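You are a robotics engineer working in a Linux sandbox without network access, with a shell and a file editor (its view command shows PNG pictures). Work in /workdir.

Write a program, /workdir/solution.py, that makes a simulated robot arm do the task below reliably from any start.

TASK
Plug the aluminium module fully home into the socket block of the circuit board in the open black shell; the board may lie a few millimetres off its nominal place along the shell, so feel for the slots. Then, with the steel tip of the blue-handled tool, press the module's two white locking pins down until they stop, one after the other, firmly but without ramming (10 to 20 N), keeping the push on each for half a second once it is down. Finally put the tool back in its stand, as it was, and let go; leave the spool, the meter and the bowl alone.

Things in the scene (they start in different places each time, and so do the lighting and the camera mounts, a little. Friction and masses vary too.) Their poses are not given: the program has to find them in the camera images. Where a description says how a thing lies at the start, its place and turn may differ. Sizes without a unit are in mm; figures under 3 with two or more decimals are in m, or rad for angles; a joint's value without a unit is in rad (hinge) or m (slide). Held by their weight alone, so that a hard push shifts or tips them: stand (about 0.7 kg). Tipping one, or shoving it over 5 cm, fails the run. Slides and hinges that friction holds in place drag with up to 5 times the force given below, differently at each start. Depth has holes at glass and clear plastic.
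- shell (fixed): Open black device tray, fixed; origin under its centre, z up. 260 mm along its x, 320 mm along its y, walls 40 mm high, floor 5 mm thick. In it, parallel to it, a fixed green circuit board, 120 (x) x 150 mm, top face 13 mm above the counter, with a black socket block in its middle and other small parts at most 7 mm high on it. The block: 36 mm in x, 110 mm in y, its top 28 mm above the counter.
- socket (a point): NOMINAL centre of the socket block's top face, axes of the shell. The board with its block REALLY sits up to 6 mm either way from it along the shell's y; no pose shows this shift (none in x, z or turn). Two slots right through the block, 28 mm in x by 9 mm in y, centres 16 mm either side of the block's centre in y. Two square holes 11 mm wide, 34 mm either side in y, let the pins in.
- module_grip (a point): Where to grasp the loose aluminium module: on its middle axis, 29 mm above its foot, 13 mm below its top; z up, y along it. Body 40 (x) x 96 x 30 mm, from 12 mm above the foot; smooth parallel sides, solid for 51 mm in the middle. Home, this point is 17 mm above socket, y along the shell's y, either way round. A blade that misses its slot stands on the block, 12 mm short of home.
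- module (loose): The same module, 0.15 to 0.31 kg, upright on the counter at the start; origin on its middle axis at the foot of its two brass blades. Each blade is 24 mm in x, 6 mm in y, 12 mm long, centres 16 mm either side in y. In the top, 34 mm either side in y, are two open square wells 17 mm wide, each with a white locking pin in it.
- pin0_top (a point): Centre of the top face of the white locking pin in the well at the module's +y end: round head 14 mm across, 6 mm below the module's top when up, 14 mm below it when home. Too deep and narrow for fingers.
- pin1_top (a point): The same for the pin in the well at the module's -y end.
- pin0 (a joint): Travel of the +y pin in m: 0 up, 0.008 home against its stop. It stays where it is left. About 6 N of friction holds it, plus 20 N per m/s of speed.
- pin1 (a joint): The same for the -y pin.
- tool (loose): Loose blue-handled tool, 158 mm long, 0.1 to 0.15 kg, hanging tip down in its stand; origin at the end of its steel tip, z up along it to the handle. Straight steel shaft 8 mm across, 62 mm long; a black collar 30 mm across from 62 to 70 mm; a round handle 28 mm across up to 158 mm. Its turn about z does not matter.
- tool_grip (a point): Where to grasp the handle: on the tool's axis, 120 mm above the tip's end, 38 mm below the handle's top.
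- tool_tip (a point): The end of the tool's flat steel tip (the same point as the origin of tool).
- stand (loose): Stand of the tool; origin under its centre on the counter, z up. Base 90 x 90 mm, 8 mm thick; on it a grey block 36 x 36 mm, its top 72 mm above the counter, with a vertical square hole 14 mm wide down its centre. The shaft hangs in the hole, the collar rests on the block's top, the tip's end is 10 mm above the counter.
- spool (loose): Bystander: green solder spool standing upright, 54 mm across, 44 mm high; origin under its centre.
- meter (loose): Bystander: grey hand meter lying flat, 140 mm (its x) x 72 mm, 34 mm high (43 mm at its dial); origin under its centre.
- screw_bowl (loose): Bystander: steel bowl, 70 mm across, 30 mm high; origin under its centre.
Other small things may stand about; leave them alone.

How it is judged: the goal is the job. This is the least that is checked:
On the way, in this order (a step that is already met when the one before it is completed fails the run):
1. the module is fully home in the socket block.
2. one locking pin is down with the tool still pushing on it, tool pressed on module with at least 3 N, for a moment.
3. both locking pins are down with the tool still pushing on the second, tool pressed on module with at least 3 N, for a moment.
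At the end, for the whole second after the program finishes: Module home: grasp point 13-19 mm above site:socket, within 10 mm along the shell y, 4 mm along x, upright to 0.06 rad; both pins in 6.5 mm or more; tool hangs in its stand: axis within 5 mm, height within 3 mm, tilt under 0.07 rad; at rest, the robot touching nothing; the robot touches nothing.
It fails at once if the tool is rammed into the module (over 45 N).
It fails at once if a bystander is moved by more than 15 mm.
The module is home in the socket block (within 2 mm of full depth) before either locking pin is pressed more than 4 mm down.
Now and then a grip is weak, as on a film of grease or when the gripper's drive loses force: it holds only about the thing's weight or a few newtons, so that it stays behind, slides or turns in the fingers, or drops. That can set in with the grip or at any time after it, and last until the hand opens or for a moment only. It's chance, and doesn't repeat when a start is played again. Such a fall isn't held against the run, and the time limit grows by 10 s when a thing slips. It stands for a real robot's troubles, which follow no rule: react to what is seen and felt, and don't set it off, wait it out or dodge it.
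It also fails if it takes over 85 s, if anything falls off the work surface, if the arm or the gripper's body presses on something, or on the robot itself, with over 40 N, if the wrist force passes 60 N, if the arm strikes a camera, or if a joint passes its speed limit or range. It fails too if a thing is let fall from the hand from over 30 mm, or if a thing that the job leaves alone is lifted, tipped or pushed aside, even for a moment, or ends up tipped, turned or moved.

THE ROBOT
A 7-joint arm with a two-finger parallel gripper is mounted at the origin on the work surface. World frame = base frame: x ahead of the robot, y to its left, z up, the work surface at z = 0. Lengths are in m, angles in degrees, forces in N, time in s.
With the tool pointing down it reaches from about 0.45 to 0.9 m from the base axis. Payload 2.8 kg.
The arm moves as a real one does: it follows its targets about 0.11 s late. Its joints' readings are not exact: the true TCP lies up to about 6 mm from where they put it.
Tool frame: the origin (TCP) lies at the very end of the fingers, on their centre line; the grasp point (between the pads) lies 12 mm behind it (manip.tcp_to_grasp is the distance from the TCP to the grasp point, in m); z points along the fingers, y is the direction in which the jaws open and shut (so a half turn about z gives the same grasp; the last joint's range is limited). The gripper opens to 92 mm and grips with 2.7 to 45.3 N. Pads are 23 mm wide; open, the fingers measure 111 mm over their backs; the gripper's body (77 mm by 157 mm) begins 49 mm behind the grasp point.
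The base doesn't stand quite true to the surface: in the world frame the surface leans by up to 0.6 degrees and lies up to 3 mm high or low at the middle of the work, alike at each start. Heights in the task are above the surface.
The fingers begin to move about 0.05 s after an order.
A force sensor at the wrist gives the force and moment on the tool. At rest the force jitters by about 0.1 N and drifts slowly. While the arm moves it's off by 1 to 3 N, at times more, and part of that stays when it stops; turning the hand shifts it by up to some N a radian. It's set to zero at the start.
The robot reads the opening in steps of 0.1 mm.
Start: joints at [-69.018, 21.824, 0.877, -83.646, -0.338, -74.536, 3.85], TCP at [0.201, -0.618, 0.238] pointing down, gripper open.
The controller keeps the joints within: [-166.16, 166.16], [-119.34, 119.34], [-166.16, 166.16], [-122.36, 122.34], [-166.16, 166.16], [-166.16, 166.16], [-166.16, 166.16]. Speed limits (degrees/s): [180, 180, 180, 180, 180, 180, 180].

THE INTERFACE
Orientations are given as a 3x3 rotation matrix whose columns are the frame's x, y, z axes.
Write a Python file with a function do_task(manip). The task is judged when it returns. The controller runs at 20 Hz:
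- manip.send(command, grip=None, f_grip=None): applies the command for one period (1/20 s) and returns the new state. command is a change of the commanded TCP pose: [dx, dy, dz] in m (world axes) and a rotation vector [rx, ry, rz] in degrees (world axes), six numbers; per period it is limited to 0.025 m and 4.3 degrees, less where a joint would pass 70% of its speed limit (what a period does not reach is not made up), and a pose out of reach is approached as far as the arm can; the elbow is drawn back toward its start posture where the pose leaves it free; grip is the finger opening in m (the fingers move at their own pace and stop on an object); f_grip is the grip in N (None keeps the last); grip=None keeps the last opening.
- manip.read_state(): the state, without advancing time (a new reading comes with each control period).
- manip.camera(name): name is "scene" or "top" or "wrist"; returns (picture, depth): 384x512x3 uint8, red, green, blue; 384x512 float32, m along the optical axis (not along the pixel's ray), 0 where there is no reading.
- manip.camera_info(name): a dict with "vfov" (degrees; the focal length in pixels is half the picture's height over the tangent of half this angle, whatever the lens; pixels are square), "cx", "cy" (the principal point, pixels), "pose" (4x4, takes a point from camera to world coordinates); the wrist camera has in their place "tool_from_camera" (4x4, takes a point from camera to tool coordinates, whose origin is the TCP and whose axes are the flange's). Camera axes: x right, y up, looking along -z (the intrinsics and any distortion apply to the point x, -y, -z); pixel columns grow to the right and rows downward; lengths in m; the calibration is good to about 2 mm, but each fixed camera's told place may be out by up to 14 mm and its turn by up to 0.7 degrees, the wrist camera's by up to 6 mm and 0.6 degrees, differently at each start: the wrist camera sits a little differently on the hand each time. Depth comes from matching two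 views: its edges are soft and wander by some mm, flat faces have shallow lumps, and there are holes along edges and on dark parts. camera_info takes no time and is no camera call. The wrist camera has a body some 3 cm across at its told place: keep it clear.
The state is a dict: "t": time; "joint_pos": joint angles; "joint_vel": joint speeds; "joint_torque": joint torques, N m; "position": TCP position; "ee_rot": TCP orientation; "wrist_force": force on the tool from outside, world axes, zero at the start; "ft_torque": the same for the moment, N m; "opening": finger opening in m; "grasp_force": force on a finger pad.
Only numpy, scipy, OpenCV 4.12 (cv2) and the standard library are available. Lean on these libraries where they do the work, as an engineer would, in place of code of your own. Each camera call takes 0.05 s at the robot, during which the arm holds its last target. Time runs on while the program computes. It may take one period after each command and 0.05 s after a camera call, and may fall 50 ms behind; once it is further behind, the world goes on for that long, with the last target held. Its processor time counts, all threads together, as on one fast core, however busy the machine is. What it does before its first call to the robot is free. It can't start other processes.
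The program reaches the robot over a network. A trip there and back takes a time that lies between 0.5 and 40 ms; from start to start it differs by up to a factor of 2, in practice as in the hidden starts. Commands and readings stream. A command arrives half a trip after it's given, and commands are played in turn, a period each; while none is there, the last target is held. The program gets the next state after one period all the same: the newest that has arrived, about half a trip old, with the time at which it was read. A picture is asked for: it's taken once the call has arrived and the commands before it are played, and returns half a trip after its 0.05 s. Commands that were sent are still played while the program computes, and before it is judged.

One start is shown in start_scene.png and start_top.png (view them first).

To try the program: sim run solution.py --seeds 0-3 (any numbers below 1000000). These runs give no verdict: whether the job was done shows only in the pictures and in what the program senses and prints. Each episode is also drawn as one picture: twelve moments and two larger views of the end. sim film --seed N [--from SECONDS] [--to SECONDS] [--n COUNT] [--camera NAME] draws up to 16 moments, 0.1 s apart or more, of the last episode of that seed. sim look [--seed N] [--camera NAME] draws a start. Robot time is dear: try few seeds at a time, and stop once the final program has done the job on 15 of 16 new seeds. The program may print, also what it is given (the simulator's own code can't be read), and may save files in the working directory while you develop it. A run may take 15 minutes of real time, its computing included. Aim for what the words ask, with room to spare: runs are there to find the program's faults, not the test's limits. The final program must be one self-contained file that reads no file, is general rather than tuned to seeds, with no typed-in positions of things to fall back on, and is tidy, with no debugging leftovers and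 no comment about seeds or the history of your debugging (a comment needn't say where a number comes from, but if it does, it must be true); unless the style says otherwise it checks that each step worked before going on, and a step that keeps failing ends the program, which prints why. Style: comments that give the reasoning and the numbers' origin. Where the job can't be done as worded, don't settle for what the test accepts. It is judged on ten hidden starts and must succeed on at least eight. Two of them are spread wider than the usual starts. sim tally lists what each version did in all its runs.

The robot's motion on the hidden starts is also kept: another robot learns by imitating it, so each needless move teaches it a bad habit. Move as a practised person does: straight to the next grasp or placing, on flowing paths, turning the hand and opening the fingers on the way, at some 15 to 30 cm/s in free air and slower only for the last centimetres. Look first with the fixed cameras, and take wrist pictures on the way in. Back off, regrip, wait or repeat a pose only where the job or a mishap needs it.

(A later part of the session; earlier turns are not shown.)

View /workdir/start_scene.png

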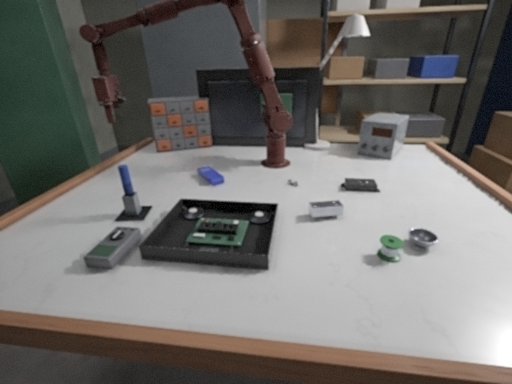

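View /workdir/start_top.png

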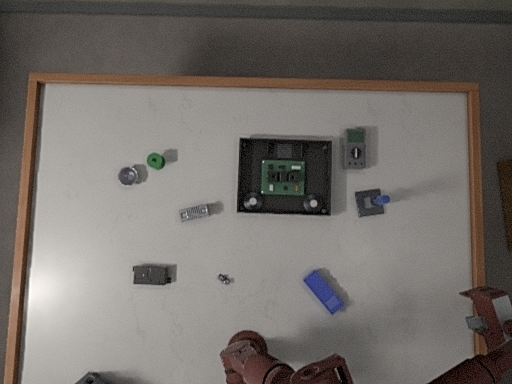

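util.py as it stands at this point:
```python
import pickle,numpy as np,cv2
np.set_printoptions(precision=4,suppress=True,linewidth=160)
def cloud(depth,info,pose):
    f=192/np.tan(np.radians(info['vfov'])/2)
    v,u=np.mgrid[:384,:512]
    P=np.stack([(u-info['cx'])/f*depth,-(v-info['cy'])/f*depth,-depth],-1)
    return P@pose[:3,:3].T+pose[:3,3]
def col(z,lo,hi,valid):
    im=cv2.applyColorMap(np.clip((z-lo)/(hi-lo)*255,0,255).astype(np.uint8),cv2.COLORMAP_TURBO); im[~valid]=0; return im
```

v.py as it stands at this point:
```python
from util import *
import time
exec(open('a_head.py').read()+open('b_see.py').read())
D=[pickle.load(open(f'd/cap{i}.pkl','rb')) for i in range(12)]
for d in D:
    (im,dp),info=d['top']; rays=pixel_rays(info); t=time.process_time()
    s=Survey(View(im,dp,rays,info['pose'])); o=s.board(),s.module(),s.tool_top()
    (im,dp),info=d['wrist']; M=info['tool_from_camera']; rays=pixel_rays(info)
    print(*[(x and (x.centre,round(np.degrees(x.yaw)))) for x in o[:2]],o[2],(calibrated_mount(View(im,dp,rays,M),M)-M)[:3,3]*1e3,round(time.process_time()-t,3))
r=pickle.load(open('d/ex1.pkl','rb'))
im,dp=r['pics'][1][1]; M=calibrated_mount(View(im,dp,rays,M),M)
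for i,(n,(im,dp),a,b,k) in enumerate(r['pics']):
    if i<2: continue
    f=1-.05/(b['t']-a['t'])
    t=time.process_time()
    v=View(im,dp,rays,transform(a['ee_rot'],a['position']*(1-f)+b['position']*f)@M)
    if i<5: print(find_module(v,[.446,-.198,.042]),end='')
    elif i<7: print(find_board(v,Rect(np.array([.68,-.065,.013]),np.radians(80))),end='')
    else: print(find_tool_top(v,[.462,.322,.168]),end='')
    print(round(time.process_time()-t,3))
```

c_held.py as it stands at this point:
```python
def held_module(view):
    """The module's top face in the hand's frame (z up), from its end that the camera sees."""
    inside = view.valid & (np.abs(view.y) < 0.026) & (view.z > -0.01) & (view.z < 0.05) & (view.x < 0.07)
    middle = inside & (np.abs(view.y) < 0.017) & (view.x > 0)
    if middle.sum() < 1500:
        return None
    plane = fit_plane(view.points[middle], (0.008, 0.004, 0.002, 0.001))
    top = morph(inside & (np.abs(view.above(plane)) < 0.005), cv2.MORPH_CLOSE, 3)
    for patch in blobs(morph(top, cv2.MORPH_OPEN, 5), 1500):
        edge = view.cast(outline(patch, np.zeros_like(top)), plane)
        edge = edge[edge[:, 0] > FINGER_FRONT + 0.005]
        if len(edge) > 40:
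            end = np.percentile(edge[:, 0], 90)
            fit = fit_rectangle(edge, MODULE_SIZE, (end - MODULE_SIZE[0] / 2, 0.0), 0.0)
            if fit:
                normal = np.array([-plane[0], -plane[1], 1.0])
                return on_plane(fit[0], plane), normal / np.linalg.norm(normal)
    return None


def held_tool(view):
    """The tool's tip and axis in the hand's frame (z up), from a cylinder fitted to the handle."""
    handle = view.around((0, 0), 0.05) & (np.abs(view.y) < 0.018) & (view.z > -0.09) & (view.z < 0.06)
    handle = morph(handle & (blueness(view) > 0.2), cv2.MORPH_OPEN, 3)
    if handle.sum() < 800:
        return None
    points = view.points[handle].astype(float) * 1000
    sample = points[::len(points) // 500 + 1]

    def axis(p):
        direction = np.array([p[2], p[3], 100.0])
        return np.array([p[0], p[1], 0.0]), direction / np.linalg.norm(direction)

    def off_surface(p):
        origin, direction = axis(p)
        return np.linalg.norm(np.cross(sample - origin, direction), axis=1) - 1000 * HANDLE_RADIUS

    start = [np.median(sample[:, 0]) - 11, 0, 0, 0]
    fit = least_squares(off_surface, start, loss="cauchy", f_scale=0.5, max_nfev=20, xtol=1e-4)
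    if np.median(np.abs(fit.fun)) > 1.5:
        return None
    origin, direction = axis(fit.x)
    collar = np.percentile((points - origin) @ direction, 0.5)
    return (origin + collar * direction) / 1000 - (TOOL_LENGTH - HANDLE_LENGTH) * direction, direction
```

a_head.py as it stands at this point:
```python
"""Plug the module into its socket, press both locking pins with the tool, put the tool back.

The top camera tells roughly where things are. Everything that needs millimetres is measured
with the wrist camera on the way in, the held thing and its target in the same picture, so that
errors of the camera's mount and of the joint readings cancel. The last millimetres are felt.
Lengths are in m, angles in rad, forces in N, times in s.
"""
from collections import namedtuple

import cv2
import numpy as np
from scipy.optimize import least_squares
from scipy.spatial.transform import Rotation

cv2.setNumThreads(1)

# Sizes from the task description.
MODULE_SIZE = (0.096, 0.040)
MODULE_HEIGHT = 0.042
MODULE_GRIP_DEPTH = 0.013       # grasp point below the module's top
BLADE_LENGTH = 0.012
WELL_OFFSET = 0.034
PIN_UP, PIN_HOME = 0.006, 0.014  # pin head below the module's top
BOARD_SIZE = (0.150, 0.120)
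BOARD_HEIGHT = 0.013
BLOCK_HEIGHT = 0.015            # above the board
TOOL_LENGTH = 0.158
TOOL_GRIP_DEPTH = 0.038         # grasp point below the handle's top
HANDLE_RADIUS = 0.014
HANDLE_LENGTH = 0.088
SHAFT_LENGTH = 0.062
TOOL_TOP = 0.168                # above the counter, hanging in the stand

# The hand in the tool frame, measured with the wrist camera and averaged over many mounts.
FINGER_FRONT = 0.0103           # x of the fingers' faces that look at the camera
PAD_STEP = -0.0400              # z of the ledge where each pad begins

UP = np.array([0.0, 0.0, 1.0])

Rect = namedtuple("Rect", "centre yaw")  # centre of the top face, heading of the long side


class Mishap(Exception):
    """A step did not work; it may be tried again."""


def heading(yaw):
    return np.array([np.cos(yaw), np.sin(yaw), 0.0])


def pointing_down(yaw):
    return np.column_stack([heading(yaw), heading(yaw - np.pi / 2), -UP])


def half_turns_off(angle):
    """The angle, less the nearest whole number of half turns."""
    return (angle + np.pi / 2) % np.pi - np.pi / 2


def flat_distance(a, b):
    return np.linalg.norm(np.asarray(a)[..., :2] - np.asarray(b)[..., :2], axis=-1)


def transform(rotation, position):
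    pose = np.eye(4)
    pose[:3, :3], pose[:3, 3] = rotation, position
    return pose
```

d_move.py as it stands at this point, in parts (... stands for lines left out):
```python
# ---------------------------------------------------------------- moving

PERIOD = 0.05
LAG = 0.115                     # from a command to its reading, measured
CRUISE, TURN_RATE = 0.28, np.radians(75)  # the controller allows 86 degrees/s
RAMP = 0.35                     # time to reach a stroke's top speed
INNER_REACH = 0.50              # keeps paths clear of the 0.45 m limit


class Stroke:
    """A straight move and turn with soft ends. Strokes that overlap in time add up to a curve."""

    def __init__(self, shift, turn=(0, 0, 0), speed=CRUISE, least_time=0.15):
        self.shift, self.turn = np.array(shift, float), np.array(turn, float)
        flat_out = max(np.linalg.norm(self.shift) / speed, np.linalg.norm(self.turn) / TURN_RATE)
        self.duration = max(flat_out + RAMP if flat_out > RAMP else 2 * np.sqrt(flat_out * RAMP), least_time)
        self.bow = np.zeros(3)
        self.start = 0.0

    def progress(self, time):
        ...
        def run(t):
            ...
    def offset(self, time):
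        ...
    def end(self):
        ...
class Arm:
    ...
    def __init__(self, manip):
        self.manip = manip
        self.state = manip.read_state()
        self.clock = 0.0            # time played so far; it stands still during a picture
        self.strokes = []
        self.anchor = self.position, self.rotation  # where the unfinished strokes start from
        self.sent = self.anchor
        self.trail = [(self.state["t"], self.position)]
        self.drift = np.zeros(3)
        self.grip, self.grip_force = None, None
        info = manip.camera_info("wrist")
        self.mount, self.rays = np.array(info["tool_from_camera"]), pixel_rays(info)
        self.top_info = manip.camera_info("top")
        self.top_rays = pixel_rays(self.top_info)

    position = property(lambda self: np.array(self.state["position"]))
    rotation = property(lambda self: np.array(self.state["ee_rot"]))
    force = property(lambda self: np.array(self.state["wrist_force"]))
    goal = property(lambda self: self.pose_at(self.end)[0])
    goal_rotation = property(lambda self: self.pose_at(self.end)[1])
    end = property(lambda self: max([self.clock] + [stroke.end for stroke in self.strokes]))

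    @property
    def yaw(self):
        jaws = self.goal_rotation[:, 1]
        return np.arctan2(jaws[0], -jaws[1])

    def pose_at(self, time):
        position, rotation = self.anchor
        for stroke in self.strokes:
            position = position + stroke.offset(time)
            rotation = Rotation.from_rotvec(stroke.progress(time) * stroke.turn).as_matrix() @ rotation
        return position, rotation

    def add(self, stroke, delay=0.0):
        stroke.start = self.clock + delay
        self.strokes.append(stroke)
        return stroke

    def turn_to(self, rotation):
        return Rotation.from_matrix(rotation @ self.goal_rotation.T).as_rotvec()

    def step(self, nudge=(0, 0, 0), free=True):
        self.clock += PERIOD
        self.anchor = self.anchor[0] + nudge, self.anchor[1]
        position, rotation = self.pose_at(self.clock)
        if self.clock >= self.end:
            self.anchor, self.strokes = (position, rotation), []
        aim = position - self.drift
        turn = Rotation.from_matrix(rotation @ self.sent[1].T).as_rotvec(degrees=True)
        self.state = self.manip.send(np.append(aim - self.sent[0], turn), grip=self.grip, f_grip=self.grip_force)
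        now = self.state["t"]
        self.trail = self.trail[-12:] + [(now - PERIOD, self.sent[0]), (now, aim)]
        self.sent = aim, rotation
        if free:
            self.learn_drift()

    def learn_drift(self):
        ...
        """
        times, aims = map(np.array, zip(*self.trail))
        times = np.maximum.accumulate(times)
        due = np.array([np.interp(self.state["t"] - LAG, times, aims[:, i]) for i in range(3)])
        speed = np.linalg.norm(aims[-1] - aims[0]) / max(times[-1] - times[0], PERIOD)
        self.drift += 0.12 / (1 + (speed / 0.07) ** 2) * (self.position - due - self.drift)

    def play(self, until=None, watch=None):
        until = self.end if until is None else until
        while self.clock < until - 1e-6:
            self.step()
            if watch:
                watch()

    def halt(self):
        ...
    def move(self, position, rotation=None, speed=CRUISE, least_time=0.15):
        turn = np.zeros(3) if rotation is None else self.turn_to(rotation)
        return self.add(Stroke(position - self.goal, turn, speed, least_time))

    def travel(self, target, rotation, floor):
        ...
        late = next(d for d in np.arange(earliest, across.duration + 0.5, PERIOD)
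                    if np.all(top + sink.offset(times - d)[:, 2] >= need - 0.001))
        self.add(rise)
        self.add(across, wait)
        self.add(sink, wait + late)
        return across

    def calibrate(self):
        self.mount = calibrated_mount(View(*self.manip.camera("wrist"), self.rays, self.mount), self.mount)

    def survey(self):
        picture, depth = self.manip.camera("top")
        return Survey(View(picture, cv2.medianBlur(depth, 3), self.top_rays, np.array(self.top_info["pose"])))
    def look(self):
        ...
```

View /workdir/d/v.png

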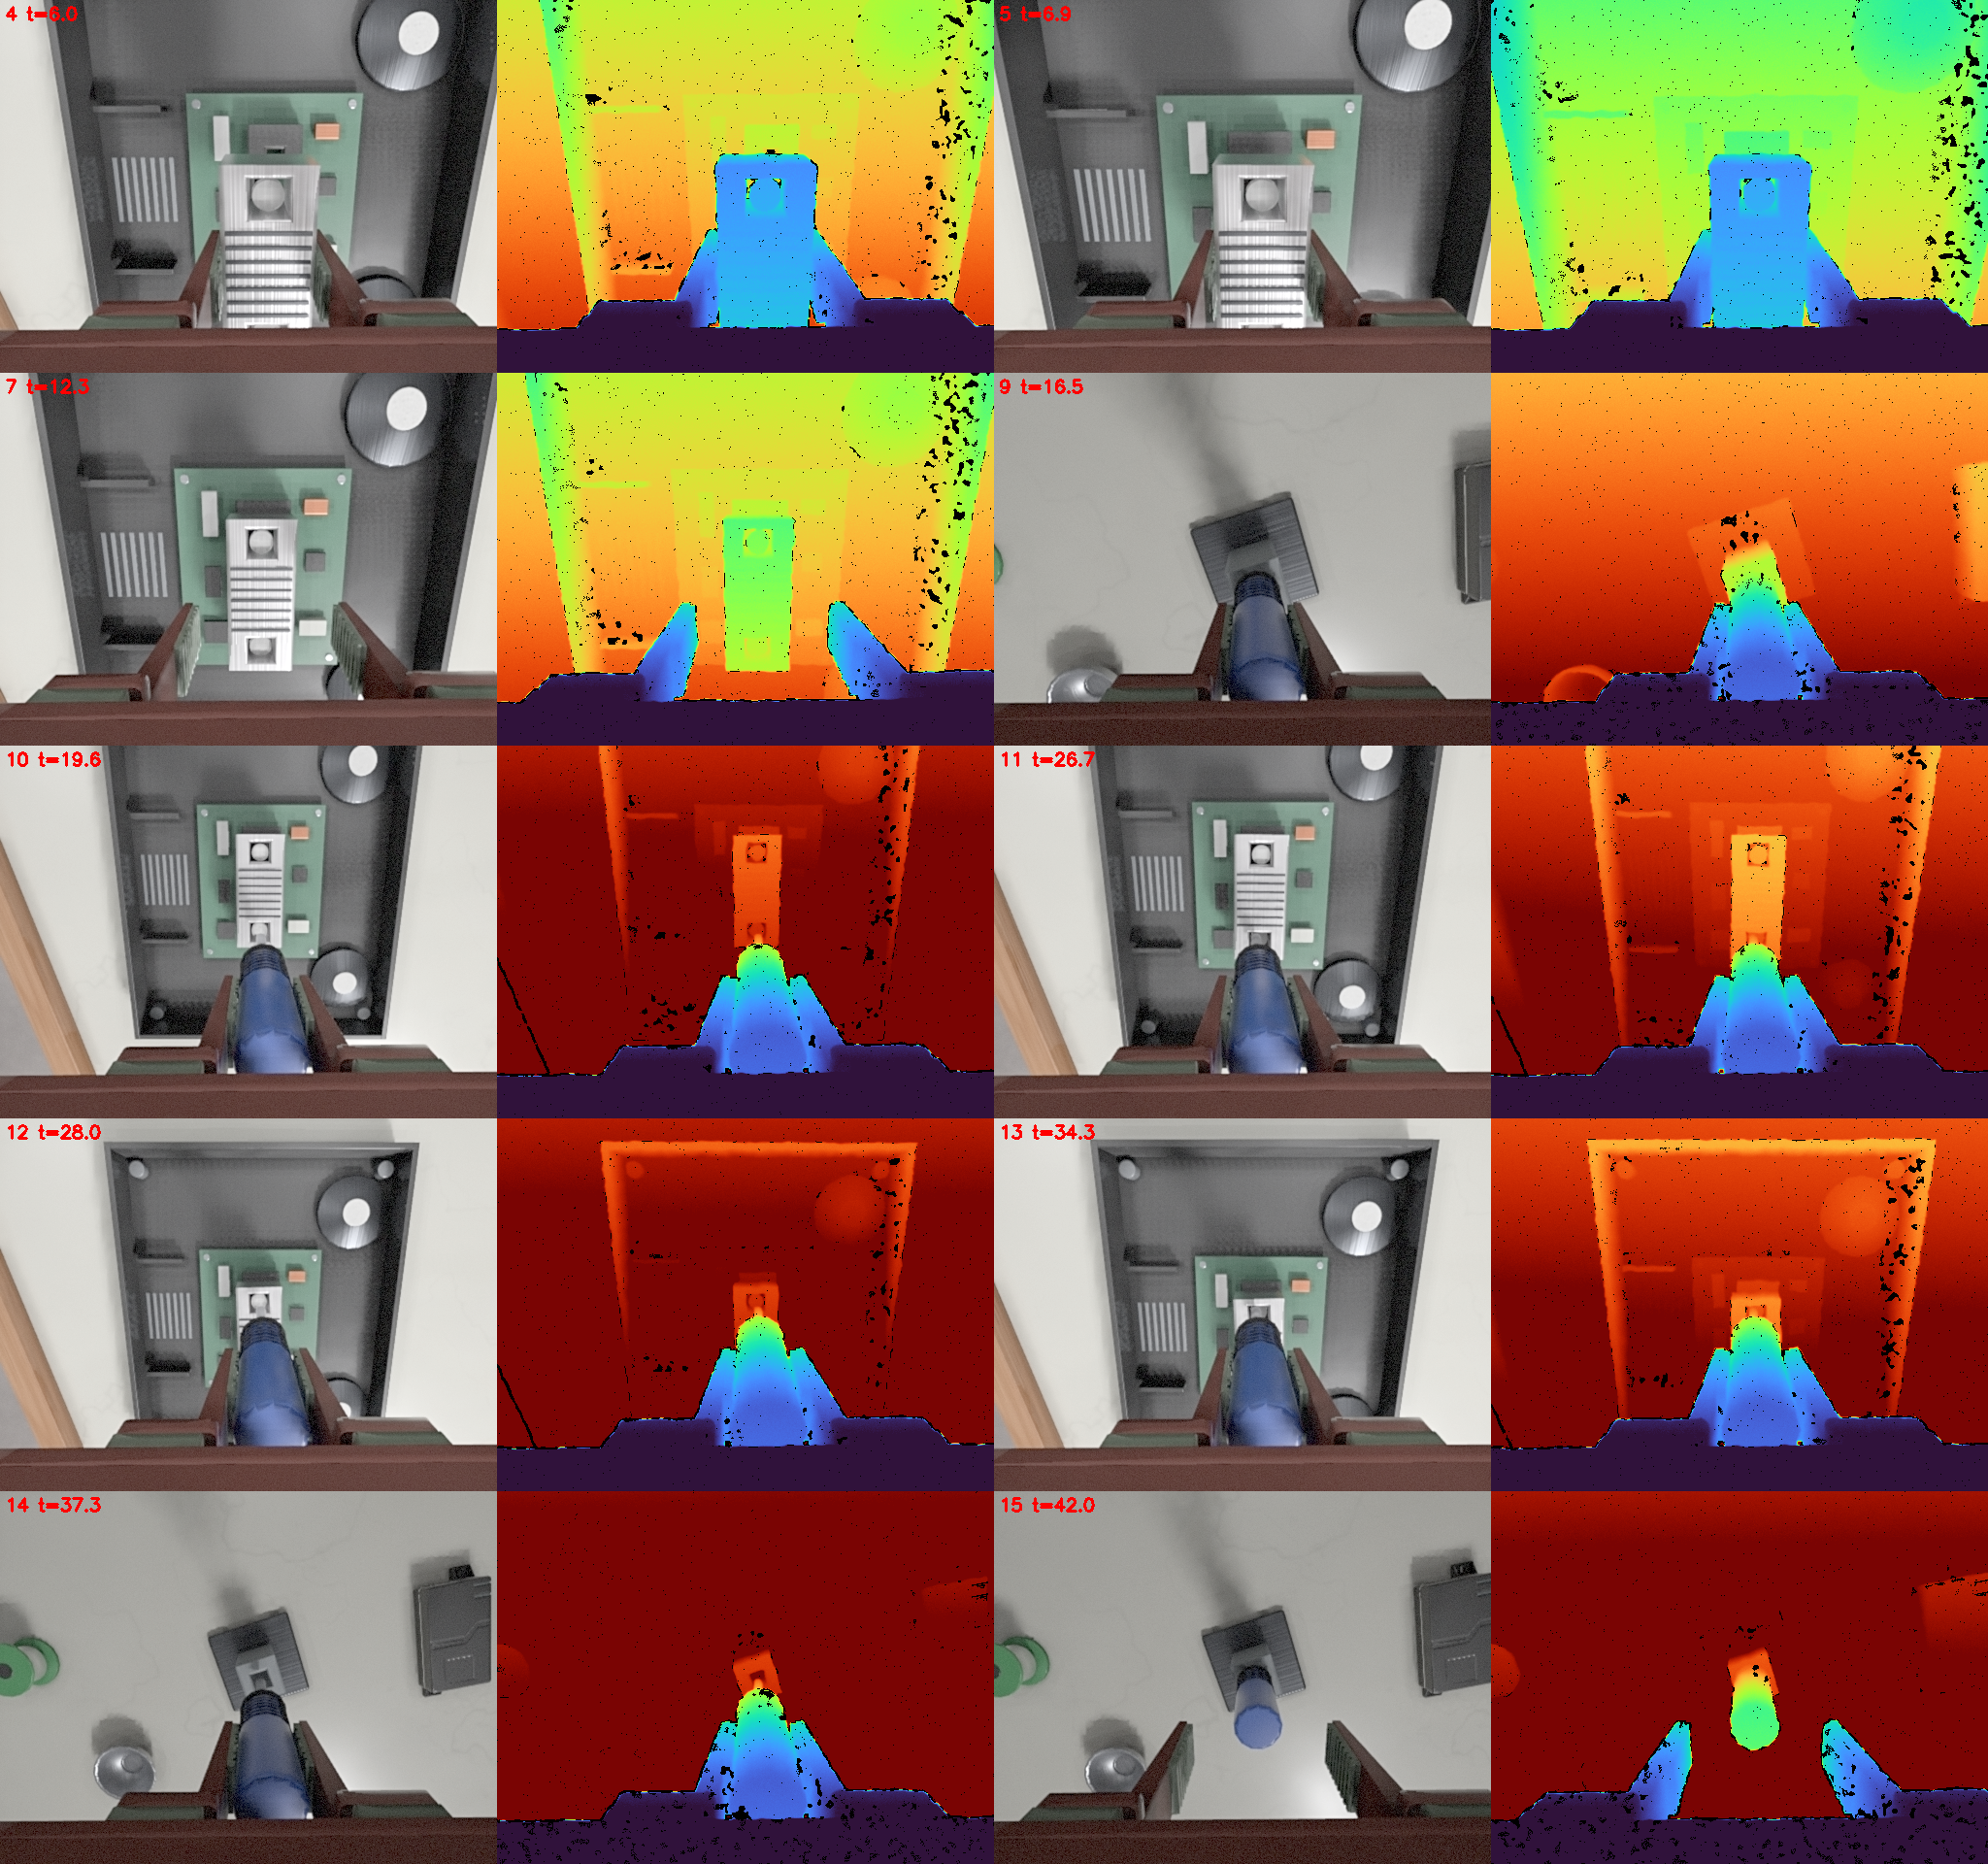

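```bash
cd /workdir; cat > ld.py <<'E'
from util import *
import time,sys,glob
exec(''.join(open(f).read() for f in('a_head.py','b_see.py','c_held.py','d_move.py')))
def views(fn):
    r=pickle.load(open(fn,'rb')); info=r['info']['wrist']; rays=pixel_rays(info); M=info['tool_from_camera']
    im,dp=[p for p in r['pics'] if p[0]=='wrist'][0][1]; M=calibrated_mount(View(im,dp,rays,M),M)
    out=[]
    for n,(im,dp),a,b,k in r['pics']:
        if n!='wrist':
            ti=r['info'][n]; out.append((View(im,cv2.medianBlur(dp,3),pixel_rays(ti),ti['pose']),None)); continue
        s=np.clip(1-.05/max(b['t']-a['t'],1e-3),0,1); p=a['position']*(1-s)+b['position']*s
        R=Rotation.from_matrix([a['ee_rot'],b['ee_rot']]).mean([1-s,s]).as_matrix()
        out.append((View(im,dp,rays,transform(R,p)@M),transform(R*[1,-1,-1],p)))
    return r,out
E
cat > v.py <<'E'
from ld import *
r,V=views('d/ex2.pkl')
for i in(3,5,6):
    v=V[i][0].in_frame(V[i][1]); print(i,V[i][1][:2,2])
    low=v.valid&(v.z<0)&(np.abs(v.y)<.06)&(np.abs(v.x)<.08)&((greenness(v)>.15)|(i==3))
    print('ground',fit_plane(v.points[low],(.004,.002,.001)))
    for lo,hi in((0,.004),(.012,.018)):
        print([round(float(np.median(v.z[v.valid&(np.abs(v.y)>lo)&(np.abs(v.y)<hi)&(np.abs(v.x-x)<.0015)&(v.z>-.01)&(v.z<.04)]))*1e3,1) for x in np.arange(-.024,.05,.003)])
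v=V[9][0].in_frame(V[9][1]); b=blueness(v)
for z in np.arange(-.06,.06,.004):
    m=v.valid&(np.abs(v.y)<.003)&(np.abs(v.z-z)<.002)&(np.abs(v.x)<.025)
    if m.sum(): print(round(z,3),round(float(np.median(v.x[m]))*1e3,1),round(float(np.median(b[m])),2),m.sum())
ims=[]
for i in(9,10,14):
    v=V[i][0]; ims.append(cv2.resize(np.vstack([(255*(v.picture[130:290,200:330,::-1]/255.)**.6).astype(np.uint8),col(v.z,.03,.09,v.valid)[130:290,200:330]]),None,fx=4,fy=4,interpolation=0))
cv2.imwrite('d/v.png',np.hstack(ims))
E
python3 v.py
```

View /workdir/d/v.png

```text
3 [0.003  0.0081]
ground [-0.0179 -0.0014 -0.018 ]
[24.6, 25.2, 24.3, 24.7, 24.4, 24.8, 24.4, 24.5, 24.4, 24.2, 24.4, 24.0, 24.6, 23.8, 24.5, 23.7, 19.7, 17.3, 17.4, 17.3, 17.2, 17.2, 22.8, 22.8, 14.8]
[24.5, 25.1, 24.4, 24.9, 24.3, 24.6, 24.5, 24.3, 24.5, 24.1, 24.4, 23.9, 24.5, 23.7, 24.4, 23.7, 23.6, 23.5, 23.4, 23.4, 23.3, 23.3, 23.3, 22.8, 16.8]
5 [0.005  0.0071]
ground [-0.0097 -0.0013 -0.0448]
[24.0, 24.8, 24.2, 24.7, 24.2, 24.2, 24.1, 24.2, 24.3, 24.0, 24.3, 23.9, 24.3, 23.6, 24.2, 23.5, 20.4, 16.9, 17.2, 17.1, 17.1, 16.9, 22.6, 22.7, 14.6]
[24.2, 24.8, 24.2, 24.8, 24.1, 24.3, 24.2, 24.3, 24.4, 24.0, 24.2, 23.7, 24.4, 23.6, 24.3, 23.5, 23.3, 23.3, 23.3, 23.1, 23.2, 23.1, 23.1, 22.7, 16.0]
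6 [0.0012 0.009 ]
ground [-0.0113 -0.0058 -0.0211]
[24.2, 25.0, 24.2, 24.7, 24.2, 24.6, 24.3, 24.4, 24.4, 24.1, 24.4, 24.0, 24.5, 23.7, 24.5, 23.8, 20.1, 17.3, 17.5, 17.4, 17.4, 17.6, 23.1, 23.1, 5.3]
[24.2, 24.8, 24.3, 24.6, 24.1, 24.6, 24.2, 24.3, 24.4, 24.1, 24.4, 23.9, 24.5, 23.7, 24.5, 23.7, 23.6, 23.6, 23.6, 23.5, 23.5, 23.5, 23.4, 22.8, 8.7]
-0.06 16.0 0.05 13
-0.056 16.2 0.03 13
-0.052 16.2 0.05 16
-0.048 14.8 0.07 55
-0.044 12.7 0.07 44
-0.04 12.1 0.12 23
-0.036 11.5 0.26 29
-0.032 11.6 0.33 19
-0.028 11.5 0.46 26
-0.024 11.5 0.54 23
-0.02 11.6 0.56 28
-0.016 11.5 0.55 35
-0.012 11.3 0.49 28
-0.008 11.5 0.47 35
-0.004 11.5 0.41 37
0.0 11.5 0.37 34
0.004 11.8 0.39 44
0.008 11.7 0.36 59
0.012 11.4 0.35 49
0.016 11.4 0.33 56
0.02 11.5 0.33 63
0.024 11.3 0.36 63
0.028 11.6 0.33 68
0.032 11.8 0.35 78
0.036 11.9 0.35 86
0.04 11.7 0.36 110
0.044 11.6 0.37 108
0.048 9.8 0.48 349
0.052 2.9 0.43 561
0.056 0.3 0.24 8
```

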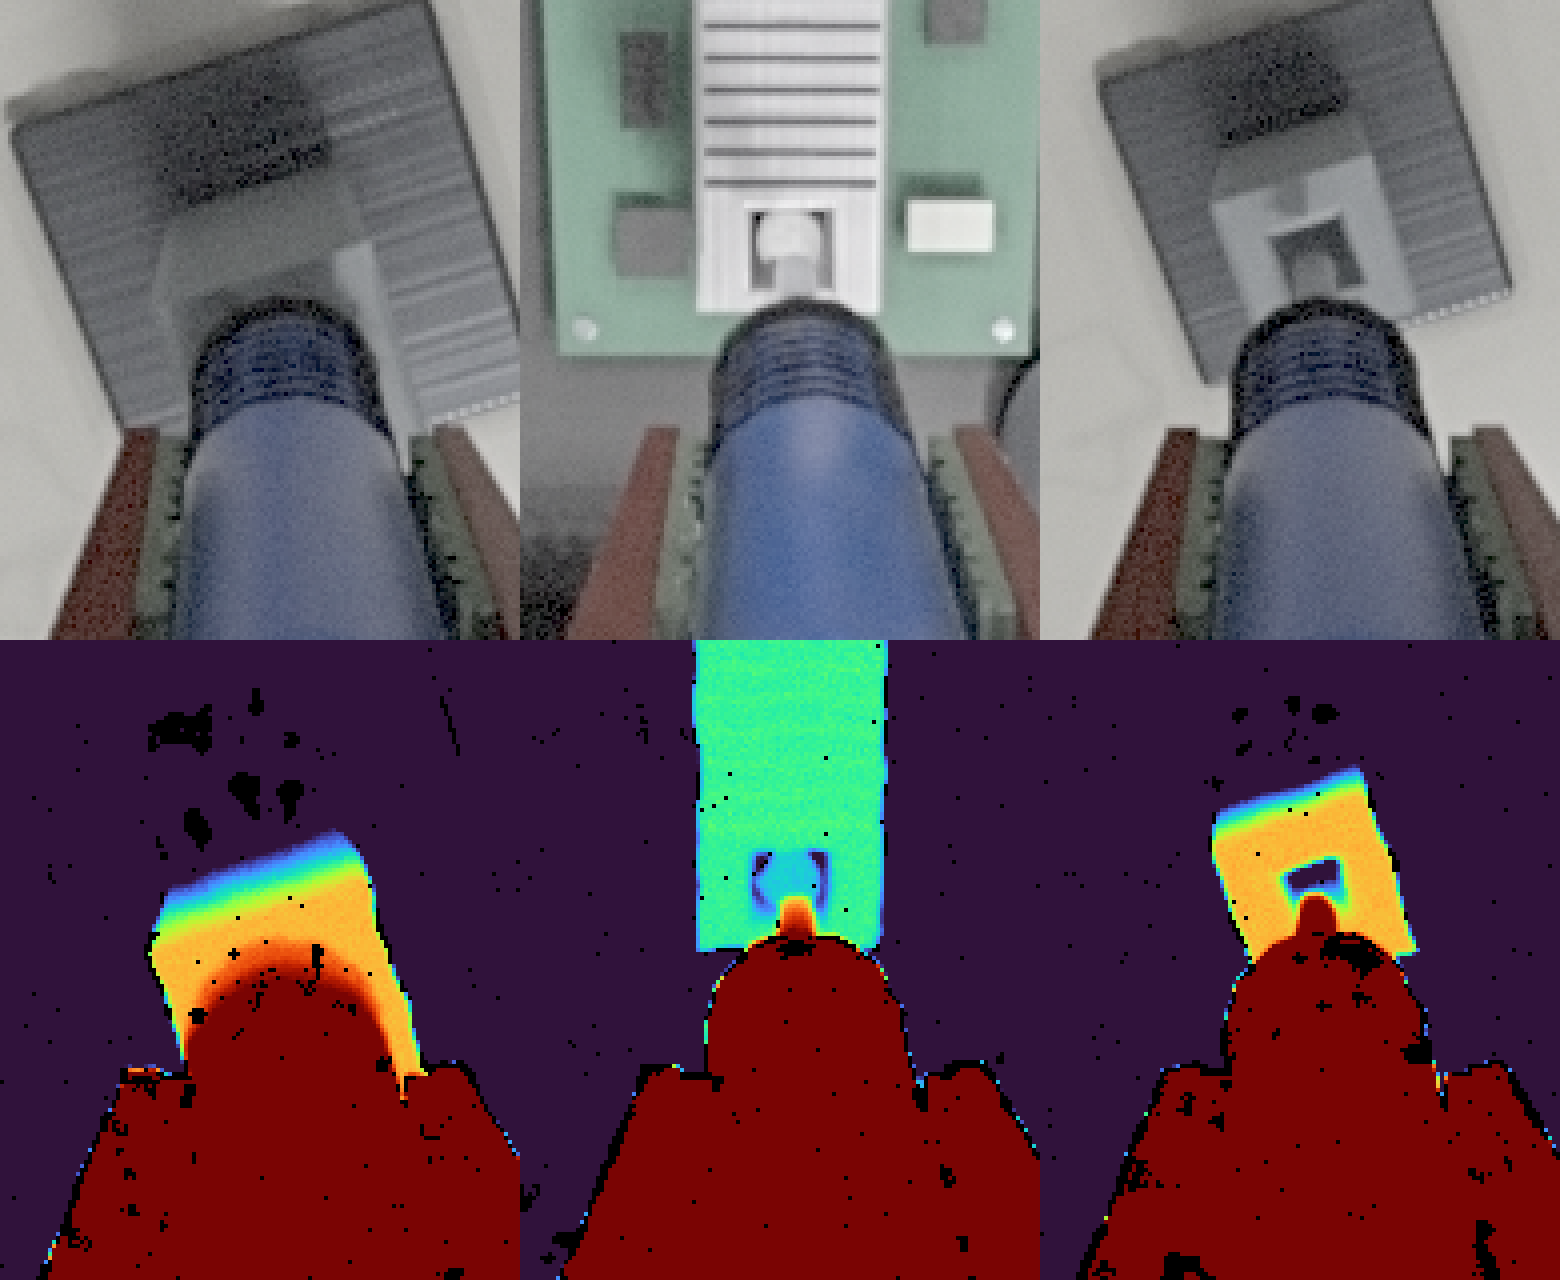

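```bash
cd /workdir; python3 - <<'E'
import re
s=open('c_held.py').read()
s=s.replace('''            if fit:
                normal = np.array([-plane[0], -plane[1], 1.0])
                return on_plane(fit[0], plane), normal / np.linalg.norm(normal)
''','''            if fit:
                # The ribbed middle stands a little proud of the ends, so it alone gives the tilt.
                ribs = top & inside & (np.abs(view.y) < 0.017) & view.around(fit[0], 0.023)
                slope = fit_plane(view.points[ribs], (0.008, 0.004, 0.002)) if ribs.sum() > 1000 else plane
                axis = unit(np.array([-slope[0], -slope[1], 1.0]))
                return Held(on_plane(fit[0], plane) - MODULE_HEIGHT * axis, axis)
''')
s=s.replace('''The module's top face in the hand's frame (z up), from its end that the camera sees.''','''The module in the hand, from the end of its top face that the camera sees.''')
s=s.replace('''The tool's tip and axis in the hand's frame (z up), from a cylinder fitted to the handle.''','''The tool in the hand, from a cylinder fitted to the handle and from the handle's top.''')
s=s.replace('''(view.z > -0.09) & (view.z < 0.06)''','''(view.z > -0.09) & (view.z < 0.07)''')
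s=s.replace('''    sample = points[::len(points) // 500 + 1]
''','''    flank = points[points[:, 2] < np.percentile(points[:, 2], 95) - 5]
    if len(flank) < 300:
        return None
    sample = flank[::len(flank) // 500 + 1]
''')
s=s.replace('''        direction = np.array([p[2], p[3], 100.0])
        return np.array([p[0], p[1], 0.0]), direction / np.linalg.norm(direction)
''','''        return np.array([p[0], p[1], 0.0]), unit(np.array([p[2], p[3], 100.0]))
''')
s=s.replace('''    collar = np.percentile((points - origin) @ direction, 0.5)
    return (origin + collar * direction) / 1000 - (TOOL_LENGTH - HANDLE_LENGTH) * direction, direction
''','''    top = np.percentile((points - origin) @ direction, 96)
    return Held((origin + top * direction) / 1000 - TOOL_LENGTH * direction, direction)
''')
s='''def find_stand(view, guess):
    """The centre of the stand's top face, where the hole is, in a wrist view."""
    near = view.around(guess, 0.06) & (np.abs(view.z - guess[2]) < 0.008)
    if near.sum() < 400:
        return None
    level = np.percentile(view.z[near], 60)
    top = morph(near & (np.abs(view.z - level) < 0.004), cv2.MORPH_CLOSE, 3)
    hidden = morph(view.valid & (view.z > level + 0.008), cv2.MORPH_DILATE, 9)
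    for patch in blobs(morph(top, cv2.MORPH_OPEN, 3), 400):
        centre, _, yaw = bounding_box(view.cast(patch, level * UP))
        edge = view.cast(outline(patch, hidden), level * UP)
        for turn in (0, np.pi / 2):
            fit = fit_rectangle(edge, STAND_SIZE, centre, yaw + turn)
            if fit:
                return np.append(fit[0], level)
    return None


'''+s
open('c_held.py','w').write(s)
s=open('a_head.py').read()
s=s.replace('''

class Mishap''','''Held = namedtuple("Held", "foot axis")   # lowest point and upward axis, in the hand's frame (z up)


class Mishap''')
s=s.replace('''def heading(yaw):''','''def unit(vector):
    return vector / np.linalg.norm(vector)


def heading(yaw):''')
s=s.replace('''TOOL_TOP = ''','''STAND_SIZE = (0.036, 0.036)
STAND_HEIGHT = 0.072
TOOL_TOP = ''')
open('a_head.py','w').write(s)
E
cat > v.py <<'E'
from ld import *
r,V=views('d/ex2.pkl')
for i in(3,4,5,6): print(held_module(V[i][0].in_frame(V[i][1])))
for i in(9,10,11,12,13,14): t=time.process_time(); print(held_tool(V[i][0].in_frame(V[i][1])),time.process_time()-t)
print(find_stand(V[14][0],[.4515,.3184,.070]), find_tool_top(V[8][0],[.45,.32,.166]))
v=V[10][0].in_frame(V[10][1]); m=v.valid&(np.abs(v.y)<.004)&(blueness(v)>.2)&(v.z>.04)
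for x in np.arange(-.002,.013,.001): print(round(x,3),np.median(v.z[m&(np.abs(v.x-x)<.0005)]))
b=(v.valid&(np.abs(v.y)<.01)&(v.z>.058)); P=v.points[b]; print(np.percentile(P[:,0],[1,10,50,90]),np.percentile(P[:,2],[1,10,50,90]))
E
python3 v.py 2>&1 | grep -v Warn
```

```text
Held(foot=array([-0.0006, -0.0001, -0.0176]), axis=array([ 0.0193, -0.0022,  0.9998]))
Held(foot=array([-0.0004, -0.0001, -0.0178]), axis=array([ 0.0162, -0.0005,  0.9999]))
Held(foot=array([-0.0004,  0.0001, -0.0178]), axis=array([ 0.0173, -0.0008,  0.9999]))
Held(foot=array([-0.0004,  0.0001, -0.0177]), axis=array([ 0.0135, -0.0033,  0.9999]))
Held(foot=array([-0.0026,  0.0006, -0.1069]), axis=array([ 0.0022, -0.0059,  1.    ])) 0.013052410000000014
Held(foot=array([-0.0029,  0.0004, -0.107 ]), axis=array([ 0.0036, -0.0048,  1.    ])) 0.012330399999999964
Held(foot=array([-0.003 ,  0.0001, -0.1067]), axis=array([ 0.0046, -0.0016,  1.    ])) 0.011435230999999879
Held(foot=array([-0.0028,  0.001 , -0.107 ]), axis=array([ 0.0026, -0.0083,  1.    ])) 0.010374281999999901
Held(foot=array([-0.0032, -0.    , -0.1067]), axis=array([ 0.0065, -0.0005,  1.    ])) 0.010553302000000153
Held(foot=array([-0.0028,  0.0008, -0.1069]), axis=array([ 0.0032, -0.0068,  1.    ])) 0.010450321999999845
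[0.4514 0.3178 0.0702] [0.4515 0.3184 0.166 ]
-0.002 0.050435636
-0.001 0.050207015
0.0 0.0505071
0.001 0.050390378
0.002 0.050389282
0.003 0.05029749
0.004 0.050331533
0.005 0.050308254
0.006 0.050221544
0.007 0.050257325
0.008 0.05013414
0.009 0.050131556
0.01 0.049691897
0.011 0.046360604
0.012 0.0453548
[0.0125 0.0198 0.0205 0.0211] [0.072  0.0826 0.088  0.0924]
```

```bash
cd /workdir; python3 - <<'E'
s=open('d_move.py').read()
s=s.replace('RAMP = 0.35 ','RAMP = 0.45 ')
s=s.replace('''        self.anchor = self.position, self.rotation  # where the unfinished strokes start from
''','''        # Where the unfinished strokes start from. The robot starts out told to point straight down.
        self.anchor = self.position, pointing_down(jaw_yaw(self.rotation))
''')
s=s.replace('''    end = property(lambda self: max([self.clock] + [stroke.end for stroke in self.strokes]))

    @property
    def yaw(self):
        jaws = self.goal_rotation[:, 1]
        return np.arctan2(jaws[0], -jaws[1])
''','''    end = property(lambda self: max([self.clock] + [stroke.end for stroke in self.strokes]))
    yaw = property(lambda self: jaw_yaw(self.goal_rotation))
    opening = property(lambda self: self.state["opening"])

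    def yaw_range(self, target):
        """The hand's headings at `target` that keep the last joint within its range.

        Pointing down, that joint turns with the arm's bearing and against the hand's heading.
        """
        here, yaw = self.position, jaw_yaw(self.rotation)
        bearing = np.arctan2(target[1], target[0])
        joint = np.radians(self.state["joint_pos"][6]) + bearing - np.arctan2(here[1], here[0])
        centre = bearing + (yaw + joint - bearing + np.pi) % (2 * np.pi) - np.pi
        return centre - WRIST_RANGE, centre + WRIST_RANGE

    def nearest_yaw(self, target, yaw=None):
        """The usable heading that takes the least turning: any, or one along `yaw`, either way round."""
        low, high = self.yaw_range(self.goal)
        now = (low + high) / 2 + (self.yaw - (low + high) / 2 + np.pi) % (2 * np.pi) - np.pi
        low, high = self.yaw_range(target)
        if yaw is None:
            return np.clip(now, low, high)
        options = now + half_turns_off(yaw - now) + np.pi * np.arange(-1, 2)
        return min(options[(options >= low) & (options <= high)], key=lambda option: abs(option - now))
''')
s=s.replace('''

class Stroke''','''WRIST_RANGE = np.radians(150)   # of the last joint's 166 degrees
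FEEL_SPEED = 0.02               # the arm yields 2 to 4 N/mm, so LAG adds about 10 N at this speed
FORCE_GAIN = 0.0012             # m/s per N; stable with that stiffness and lag
SIDE_GAIN = 0.001               # m/s per N, giving way to sideways force while pushing


class Stroke''',1)
s=s.replace('''        self.grip, self.grip_force = None, None
''','''        self.grip, self.grip_force = None, None
        self.held_width = None      # the opening on the thing in the hand
        self.forces = deque([self.force], maxlen=3)
        self.tare = self.force
''')
s=s.replace('''        if free:
            self.learn_drift()
''','''        self.forces.append(self.force)
        if free:
            self.learn_drift()
        if self.held_width and self.opening < self.held_width - 0.004:
            self.held_width = None
            raise Mishap("it slipped out of the fingers")
''')
a=s.index('    def play(self'); b=s.index('    def calibrate')
s=s[:a]+'''    def play(self, short_by=0.0):
        """Play the strokes, up to `short_by` before their end."""
        until = self.end - short_by
        while self.clock < until - 1e-6:
            self.step()

    def halt(self):
        """Drop the planned strokes and coast to a stop."""
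        position, rotation = self.pose_at(self.clock)
        velocity = (position - self.pose_at(self.clock - PERIOD)[0]) / PERIOD
        self.anchor, self.strokes = (position, rotation), []
        for share in (0.7, 0.4, 0.15):
            self.step(share * velocity * PERIOD, free=False)

    def move(self, position, rotation=None, speed=CRUISE):
        turn = np.zeros(3) if rotation is None else self.turn_to(rotation)
        self.add(Stroke(position - self.goal, turn, speed))

    def travel(self, target, rotation, floor, slack, lift_speed=0.2):
        """Plan up, across and down as one curve, and return the time left when the crossing starts.

        Further than `slack` from both ends the hand stays above floor(path).
        """
        start = self.goal
        across = Stroke((target - start) * [1, 1, 0], self.turn_to(rotation))
        middle = (start + target) * [0.5, 0.5, 0]
        least_reach = min(INNER_REACH, flat_distance(start, (0, 0)), flat_distance(target, (0, 0)))
        across.bow = middle * max(0.0, least_reach / np.linalg.norm(middle) - 1)
        times = np.linspace(0, across.duration, 60)
        path = start + across.offset(times)
        under_way = np.minimum(flat_distance(path, start), flat_distance(path, target)) > slack
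        need = np.where(under_way, floor(path), -1.0)
        top = max(start[2], target[2], need.max())
        rise = Stroke((top - start[2]) * UP, speed=lift_speed)
        sink = Stroke((target[2] - top) * UP, speed=0.15)
        wait = next(d for d in count(0, PERIOD)
                    if np.all(start[2] + rise.offset(times + d)[:, 2] >= need - 0.001))
        late = next(d for d in count(max(0.0, across.duration + 0.1 - sink.duration), PERIOD)
                    if np.all(top + sink.offset(times - d)[:, 2] >= need - 0.001))
        self.add(rise)
        self.add(across, wait)
        self.add(sink, wait + late)
        return self.end - across.start

    def close_on(self, width):
        """Grip, and check that the fingers have stopped on something of that width."""
        self.grip, self.grip_force = width - 0.015, GRIP_FORCE
        last = self.opening
        for tick in range(24):
            self.step(free=False)
            if tick > 2 and abs(self.opening - last) < 0.0003:
                break
            last = self.opening
        if abs(self.opening - width) > 0.004:
            raise Mishap(f"the fingers closed to {self.opening * 1000:.0f} mm, not {width * 1000:.0f}")
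        self.held_width = self.opening

    def let_go(self, opening):
        """Open, while taking back what the arm has been sprung by its push."""
        self.held_width, self.grip = None, opening
        self.add(Stroke((self.position - self.goal) * UP, speed=0.05))
        for _ in range(12):
            self.step(free=False)
            if self.opening > opening - 0.012:
                break

    def zero_force(self):
        self.tare = np.mean(self.forces, axis=0)

    def push_step(self, force, sideways=(0, 0, 0)):
        """One period of pushing down with `force`; returns the force felt."""
        load = self.force - self.tare
        touching = load[2] > 2.0
        speed = np.clip(FORCE_GAIN * (force - load[2]), -FEEL_SPEED, FEEL_SPEED) if touching else FEEL_SPEED
        give = SIDE_GAIN * load * [1, 1, 0] if touching and not np.any(sideways) else sideways
        self.step((give - speed * UP) * PERIOD, free=False)
        return self.force[2] - self.tare[2]

    def push(self, force, lowest):
        """Go down until something bears `force` (True), or the TCP gets to `lowest` (False)."""
        heights = deque(maxlen=5)
        for _ in range(160):
            load = self.push_step(force)
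            heights.append(self.position[2])
            if heights[-1] < lowest:
                return False
            if load > force - 2.5 and len(heights) == 5 and heights[0] - heights[-1] < 0.0003:
                return True
        return False

'''+s[b:]
s=s.replace('''def __init__(self, shift, turn=(0, 0, 0), speed=CRUISE, least_time=0.15):''','''def __init__(self, shift, turn=(0, 0, 0), speed=CRUISE):''').replace('least_time)','2 * PERIOD)')
s=s.replace('WRIST_RANGE = ','GRIP_FORCE = 45.0\nWRIST_RANGE = ')
open('d_move.py','w').write(s)
s=open('a_head.py').read()
s=s.replace('from collections import namedtuple','from collections import deque, namedtuple\nfrom itertools import count')
s=s.replace('''def half_turns_off''','''def jaw_yaw(rotation):
    return np.arctan2(rotation[0, 1], -rotation[1, 1])


def half_turns_off''')
open('a_head.py','w').write(s)
E
cat > e_job.py <<'E'
# ---------------------------------------------------------------- the job

MODULE_OPENING, TOOL_OPENING = 0.066, 0.060  # 13 and 16 mm to spare on each side
CLUTTER_HEIGHT = 0.062          # the spool's 44 mm and room for a load that sags
LOOK_AHEAD = 0.2                # pictures are taken this long before a curve ends
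PRESS_FORCES = (18.0, 24.0, 30.0, 36.0)
HOLD_FORCE, HOLD_TIME = 16.0, 0.7
TRIES = 4


def required(found, what):
    if found is None:
        raise Mishap(f"cannot see {what}")
    return found


def hand_pose(held, yaw, foot):
    """TCP position and rotation that stand the held thing upright with its foot at `foot`."""
    hand = pointing_down(yaw) * [1, -1, -1]
    lean = np.cross(hand @ held.axis, UP)
    if np.linalg.norm(lean) > 0.025:  # less is within the camera's and the counter's own tilt
        hand = Rotation.from_rotvec(unit(lean) * np.arccos(held.axis[2])).as_matrix() @ hand
    return foot - hand @ held.foot, hand * [1, -1, -1]


class Job:
    def __init__(self, manip):
        self.arm = Arm(manip)
        self.pad_depth = manip.tcp_to_grasp
        self.board = self.module = self.tool_top = self.hole = None
        self.pins_down = []

    def floor(self, height, hanging=0.0):
        """Lowest TCP height along a path: `height`, and over the tool where it stands in the way."""
        def lowest(path):
            in_way = flat_distance(path, self.tool_top) < 0.13
            return np.where(in_way, max(height, TOOL_TOP + 0.03 + hanging), height)
        return lowest

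    def find_things(self):
        survey = self.arm.survey()
        self.board = required(survey.board(), "the board")
        self.module = required(survey.module(), "the module")
        self.tool_top = required(survey.tool_top(), "the tool")

    # ---- the module

    def pick_module(self):
        arm = self.arm
        arm.grip = MODULE_OPENING
        over = self.module.centre + 0.045 * UP
        arm.travel(over, pointing_down(arm.nearest_yaw(over, self.module.yaw)), self.floor(over[2]), 0.01)
        arm.play(LOOK_AHEAD)
        self.module = required(find_module(arm.look()[0], self.module.centre), "the module")
        arm.move(self.module.centre - (MODULE_GRIP_DEPTH + self.pad_depth) * UP,
                 pointing_down(arm.yaw + half_turns_off(self.module.yaw - arm.yaw)), speed=0.12)
        arm.play()
        arm.close_on(MODULE_SIZE[1])

    def see_module_and_board(self):
        """The held module, and where its foot is now. Also updates the board."""
        view, hand = self.arm.look()
        held = required(held_module(view.in_frame(hand)), "the module in the hand")
        self.board = required(find_board(view, self.board), "the board")
        return held, hand[:3, :3] @ held.foot + hand[:3, 3]

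    def carry_module(self):
        arm = self.arm
        hanging = MODULE_HEIGHT - MODULE_GRIP_DEPTH - self.pad_depth
        height = CLUTTER_HEIGHT + hanging
        over = np.append(self.board.centre[:2], height)
        arm.travel(over, pointing_down(arm.nearest_yaw(over, self.board.yaw)), self.floor(height, hanging), 0.008)
        arm.play(LOOK_AHEAD)

    def seat_module(self):
        arm = self.arm
        for gap in (0.007, 0.003):
            held, foot = self.see_module_and_board()
            block = self.board.centre + BLOCK_HEIGHT * UP
            yaw = arm.yaw + half_turns_off(self.board.yaw - arm.yaw)
            arm.move(*hand_pose(held, yaw, block + gap * UP), speed=0.07)
            arm.play()
        arm.zero_force()
        home = arm.goal[2] - gap - BLADE_LENGTH
        arm.push(9.0, home - 0.004)
        if arm.position[2] > home + BLADE_LENGTH / 2:
            self.feel_for_slots(home)
            arm.push(9.0, home - 0.004)
        held, foot = self.see_module_and_board()
        short = foot[2] - (self.board.centre[2] + BLOCK_HEIGHT - BLADE_LENGTH)
        if short > 0.0015:
            raise Mishap(f"the module stands {short * 1000:.1f} mm short of home")
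        self.module = Rect(foot + MODULE_HEIGHT * UP, self.board.yaw)
        arm.let_go(MODULE_OPENING)

    def feel_for_slots(self, home):
        """Slide the blades to and fro along the block under a light push until they drop in."""
        arm = self.arm
        along, start = heading(self.board.yaw), arm.goal
        across = np.cross(UP, along)
        sweeps = [(3, 0), (-3, 0), (7, 0), (-7, 0), (-7, 3), (7, 3), (7, -3), (-7, -3)]  # mm
        for a, b in sweeps:
            end = start + (a * along + b * across) / 1000
            while flat_distance(arm.goal, end) > 0.0005:
                arm.push_step(3.5, 0.012 * unit((end - arm.goal) * [1, 1, 0]))
                if arm.position[2] < home + BLADE_LENGTH - 0.003:
                    arm.move(np.append(arm.position[:2], arm.goal[2]))
                    return
        raise Mishap("the blades do not find their slots")

    def plug_module(self):
        self.pick_module()
        self.carry_module()
        self.seat_module()

    # ---- the tool

    def pick_tool(self):
        arm = self.arm
        arm.grip = MODULE_OPENING
        over = self.tool_top + 0.04 * UP
        arm.travel(over, pointing_down(arm.nearest_yaw(over)), self.floor(CLUTTER_HEIGHT + 0.015), 0.005)
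        arm.play(LOOK_AHEAD)
        self.tool_top = required(find_tool_top(arm.look()[0], self.tool_top), "the tool")
        self.hole = self.tool_top - (TOOL_TOP - STAND_HEIGHT) * UP
        arm.grip = TOOL_OPENING
        arm.move(self.tool_top - (TOOL_GRIP_DEPTH + self.pad_depth) * UP, speed=0.12)
        arm.play()
        arm.close_on(2 * HANDLE_RADIUS)

    def see_tool(self):
        view, hand = self.arm.look()
        self.tool = required(held_tool(view.in_frame(hand)), "the tool in the hand")
        return view, hand[:3, :3] @ self.tool.foot + hand[:3, 3]

    def carry_tip(self, target, tip_floor, slack, lift_speed):
        arm = self.arm
        position, rotation = hand_pose(self.tool, arm.nearest_yaw(target, self.module.yaw), target)
        return arm.travel(position, rotation, lambda path: tip_floor + position[2] - target[2], slack, lift_speed)

    def press_pins(self):
        arm = self.arm
        self.tool = Held(-(TOOL_LENGTH - TOOL_GRIP_DEPTH - self.pad_depth) * UP, UP)
        along = heading(arm.nearest_yaw(self.module.centre, self.module.yaw))
        side = -1
        well = self.module.centre + side * WELL_OFFSET * along
        left = self.carry_tip(well + 0.028 * UP, self.hole[2] + 0.016, 0.001, 0.16)
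        arm.play(left)
        self.see_tool()
        arm.play(LOOK_AHEAD)
        view, _ = self.see_tool()
        self.module = find_module(view, self.module.centre) or self.module
        along = heading(arm.yaw + half_turns_off(self.module.yaw - arm.yaw))
        arm.move(*hand_pose(self.tool, arm.yaw, self.module.centre - WELL_OFFSET * along), speed=0.07)
        self.press_pin()
        self.carry_tip(self.module.centre + WELL_OFFSET * along, self.module.centre[2] + 0.008, 0.002, 0.1)
        self.press_pin()

    def press_pin(self):
        arm = self.arm
        arm.play()
        arm.zero_force()
        lowest = arm.position[2] - PIN_HOME - 0.035
        for force in PRESS_FORCES:
            if not arm.push(force, lowest):
                raise Mishap("the tool slides through the fingers")
            _, tip = self.see_tool()
            depth = self.module.centre[2] - tip[2]
            print("press", force, round(depth * 1000, 1), round(arm.state["t"], 1))
            if depth > PIN_HOME - 0.0017:
                for _ in range(round(HOLD_TIME / PERIOD)):
                    arm.push_step(HOLD_FORCE)
                return
            if depth < PIN_UP / 2:
                raise Mishap("the tip missed the well")
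        raise Mishap("a pin will not go down")

    def return_tool(self):
        arm = self.arm
        target = self.hole + 0.028 * UP
        position, rotation = hand_pose(self.tool, arm.nearest_yaw(target), target)
        hanging = position[2] - target[2]
        floor = lambda path: hanging + np.where(flat_distance(path, self.hole) < 0.1, target[2], self.module.centre[2] + 0.012)
        arm.travel(position, rotation, floor, 0.002, 0.12)
        arm.play(LOOK_AHEAD)
        view, _ = self.see_tool()
        hole = find_stand(view, self.hole)
        print("hole", hole is not None and (hole - self.hole).round(4))
        if hole is not None:
            self.hole = hole
        arm.move(*hand_pose(self.tool, arm.yaw, self.hole + 0.003 * UP), speed=0.07)
        arm.play()
        arm.zero_force()
        home = arm.goal[2] - 0.003 - SHAFT_LENGTH
        if arm.push(3.0, arm.goal[2] - 0.005):
            raise Mishap("the tip missed the hole")
        arm.move(np.append(arm.goal[:2], home + 0.004), speed=0.1)
        arm.play()
        arm.zero_force()
        arm.push(4.0, home - 0.004)
        arm.let_go(TOOL_OPENING)
        arm.move(arm.goal + 0.085 * UP, speed=0.18)
        arm.play()
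        top = required(find_tool_top(arm.look()[0], self.tool_top), "the tool in its stand")
        print("tool end", (top - self.tool_top).round(4))


def do_task(manip):
    job = Job(manip)
    try:
        job.arm.calibrate()
        job.find_things()
        job.plug_module()
        job.pick_tool()
        job.press_pins()
        job.return_tool()
    except Mishap as why:
        print("Stopped:", why, job.arm.state["t"])
        for _ in range(10):
            job.arm.step()
        job.arm.look()
        job.arm.survey()
E
cat > mk.sh <<'E'
cat a_head.py b_see.py c_held.py d_move.py e_job.py > solution.py; cat solution.py rec.py > dev.py
E
sh mk.sh; sim run dev.py --seeds 1-4
```

```text
seed 1: ran (29.67 s)
  peaks (forces smoothed over 0.04 s; joint_speed as a share of its limit): {'wrist_N': 18.71, 'joint_speed': 0.29}
  printed:
    press 18.0 13.8 17.6
    press 18.0 14.1 21.8
    hole [-0.0012  0.0008  0.0002]
    tool end [ 0.0011 -0.0007 -0.0002]
    saved 407785
seed 2: ran (30.52 s)
  peaks (forces smoothed over 0.04 s; joint_speed as a share of its limit): {'wrist_N': 18.28, 'joint_speed': 0.33}
  printed:
    press 18.0 13.6 19.1
    press 18.0 13.3 22.7
    hole [-0.0012  0.0007  0.0002]
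    tool end [ 0.0015  0.0002 -0.0003]
    saved 430356
seed 3: ran (28.34 s)
  peaks (forces smoothed over 0.04 s; joint_speed as a share of its limit): {'wrist_N': 20.36, 'joint_speed': 0.53}
  printed:
    press 18.0 14.0 16.2
    press 18.0 14.4 20.3
    hole [-0.0004  0.0008  0.0002]
    tool end [ 0.0014 -0.0008  0.    ]
    saved 437552
seed 4: ran (31.27 s)
  peaks (forces smoothed over 0.04 s; joint_speed as a share of its limit): {'wrist_N': 17.11, 'joint_speed': 0.51}
  printed:
    press 18.0 13.9 19.3
    press 18.0 13.7 23.4
    hole False
    tool end [ 0.0015 -0.0005 -0.    ]
    saved 406200
seed 1 drawn, picture: /workdir/pics/film_18_1.png
seed 2 drawn, picture: /workdir/pics/film_18_2.png
seed 3 drawn, picture: /workdir/pics/film_18_3.png
seed 4 drawn, picture: /workdir/pics/film_18_4.png
4 run
```

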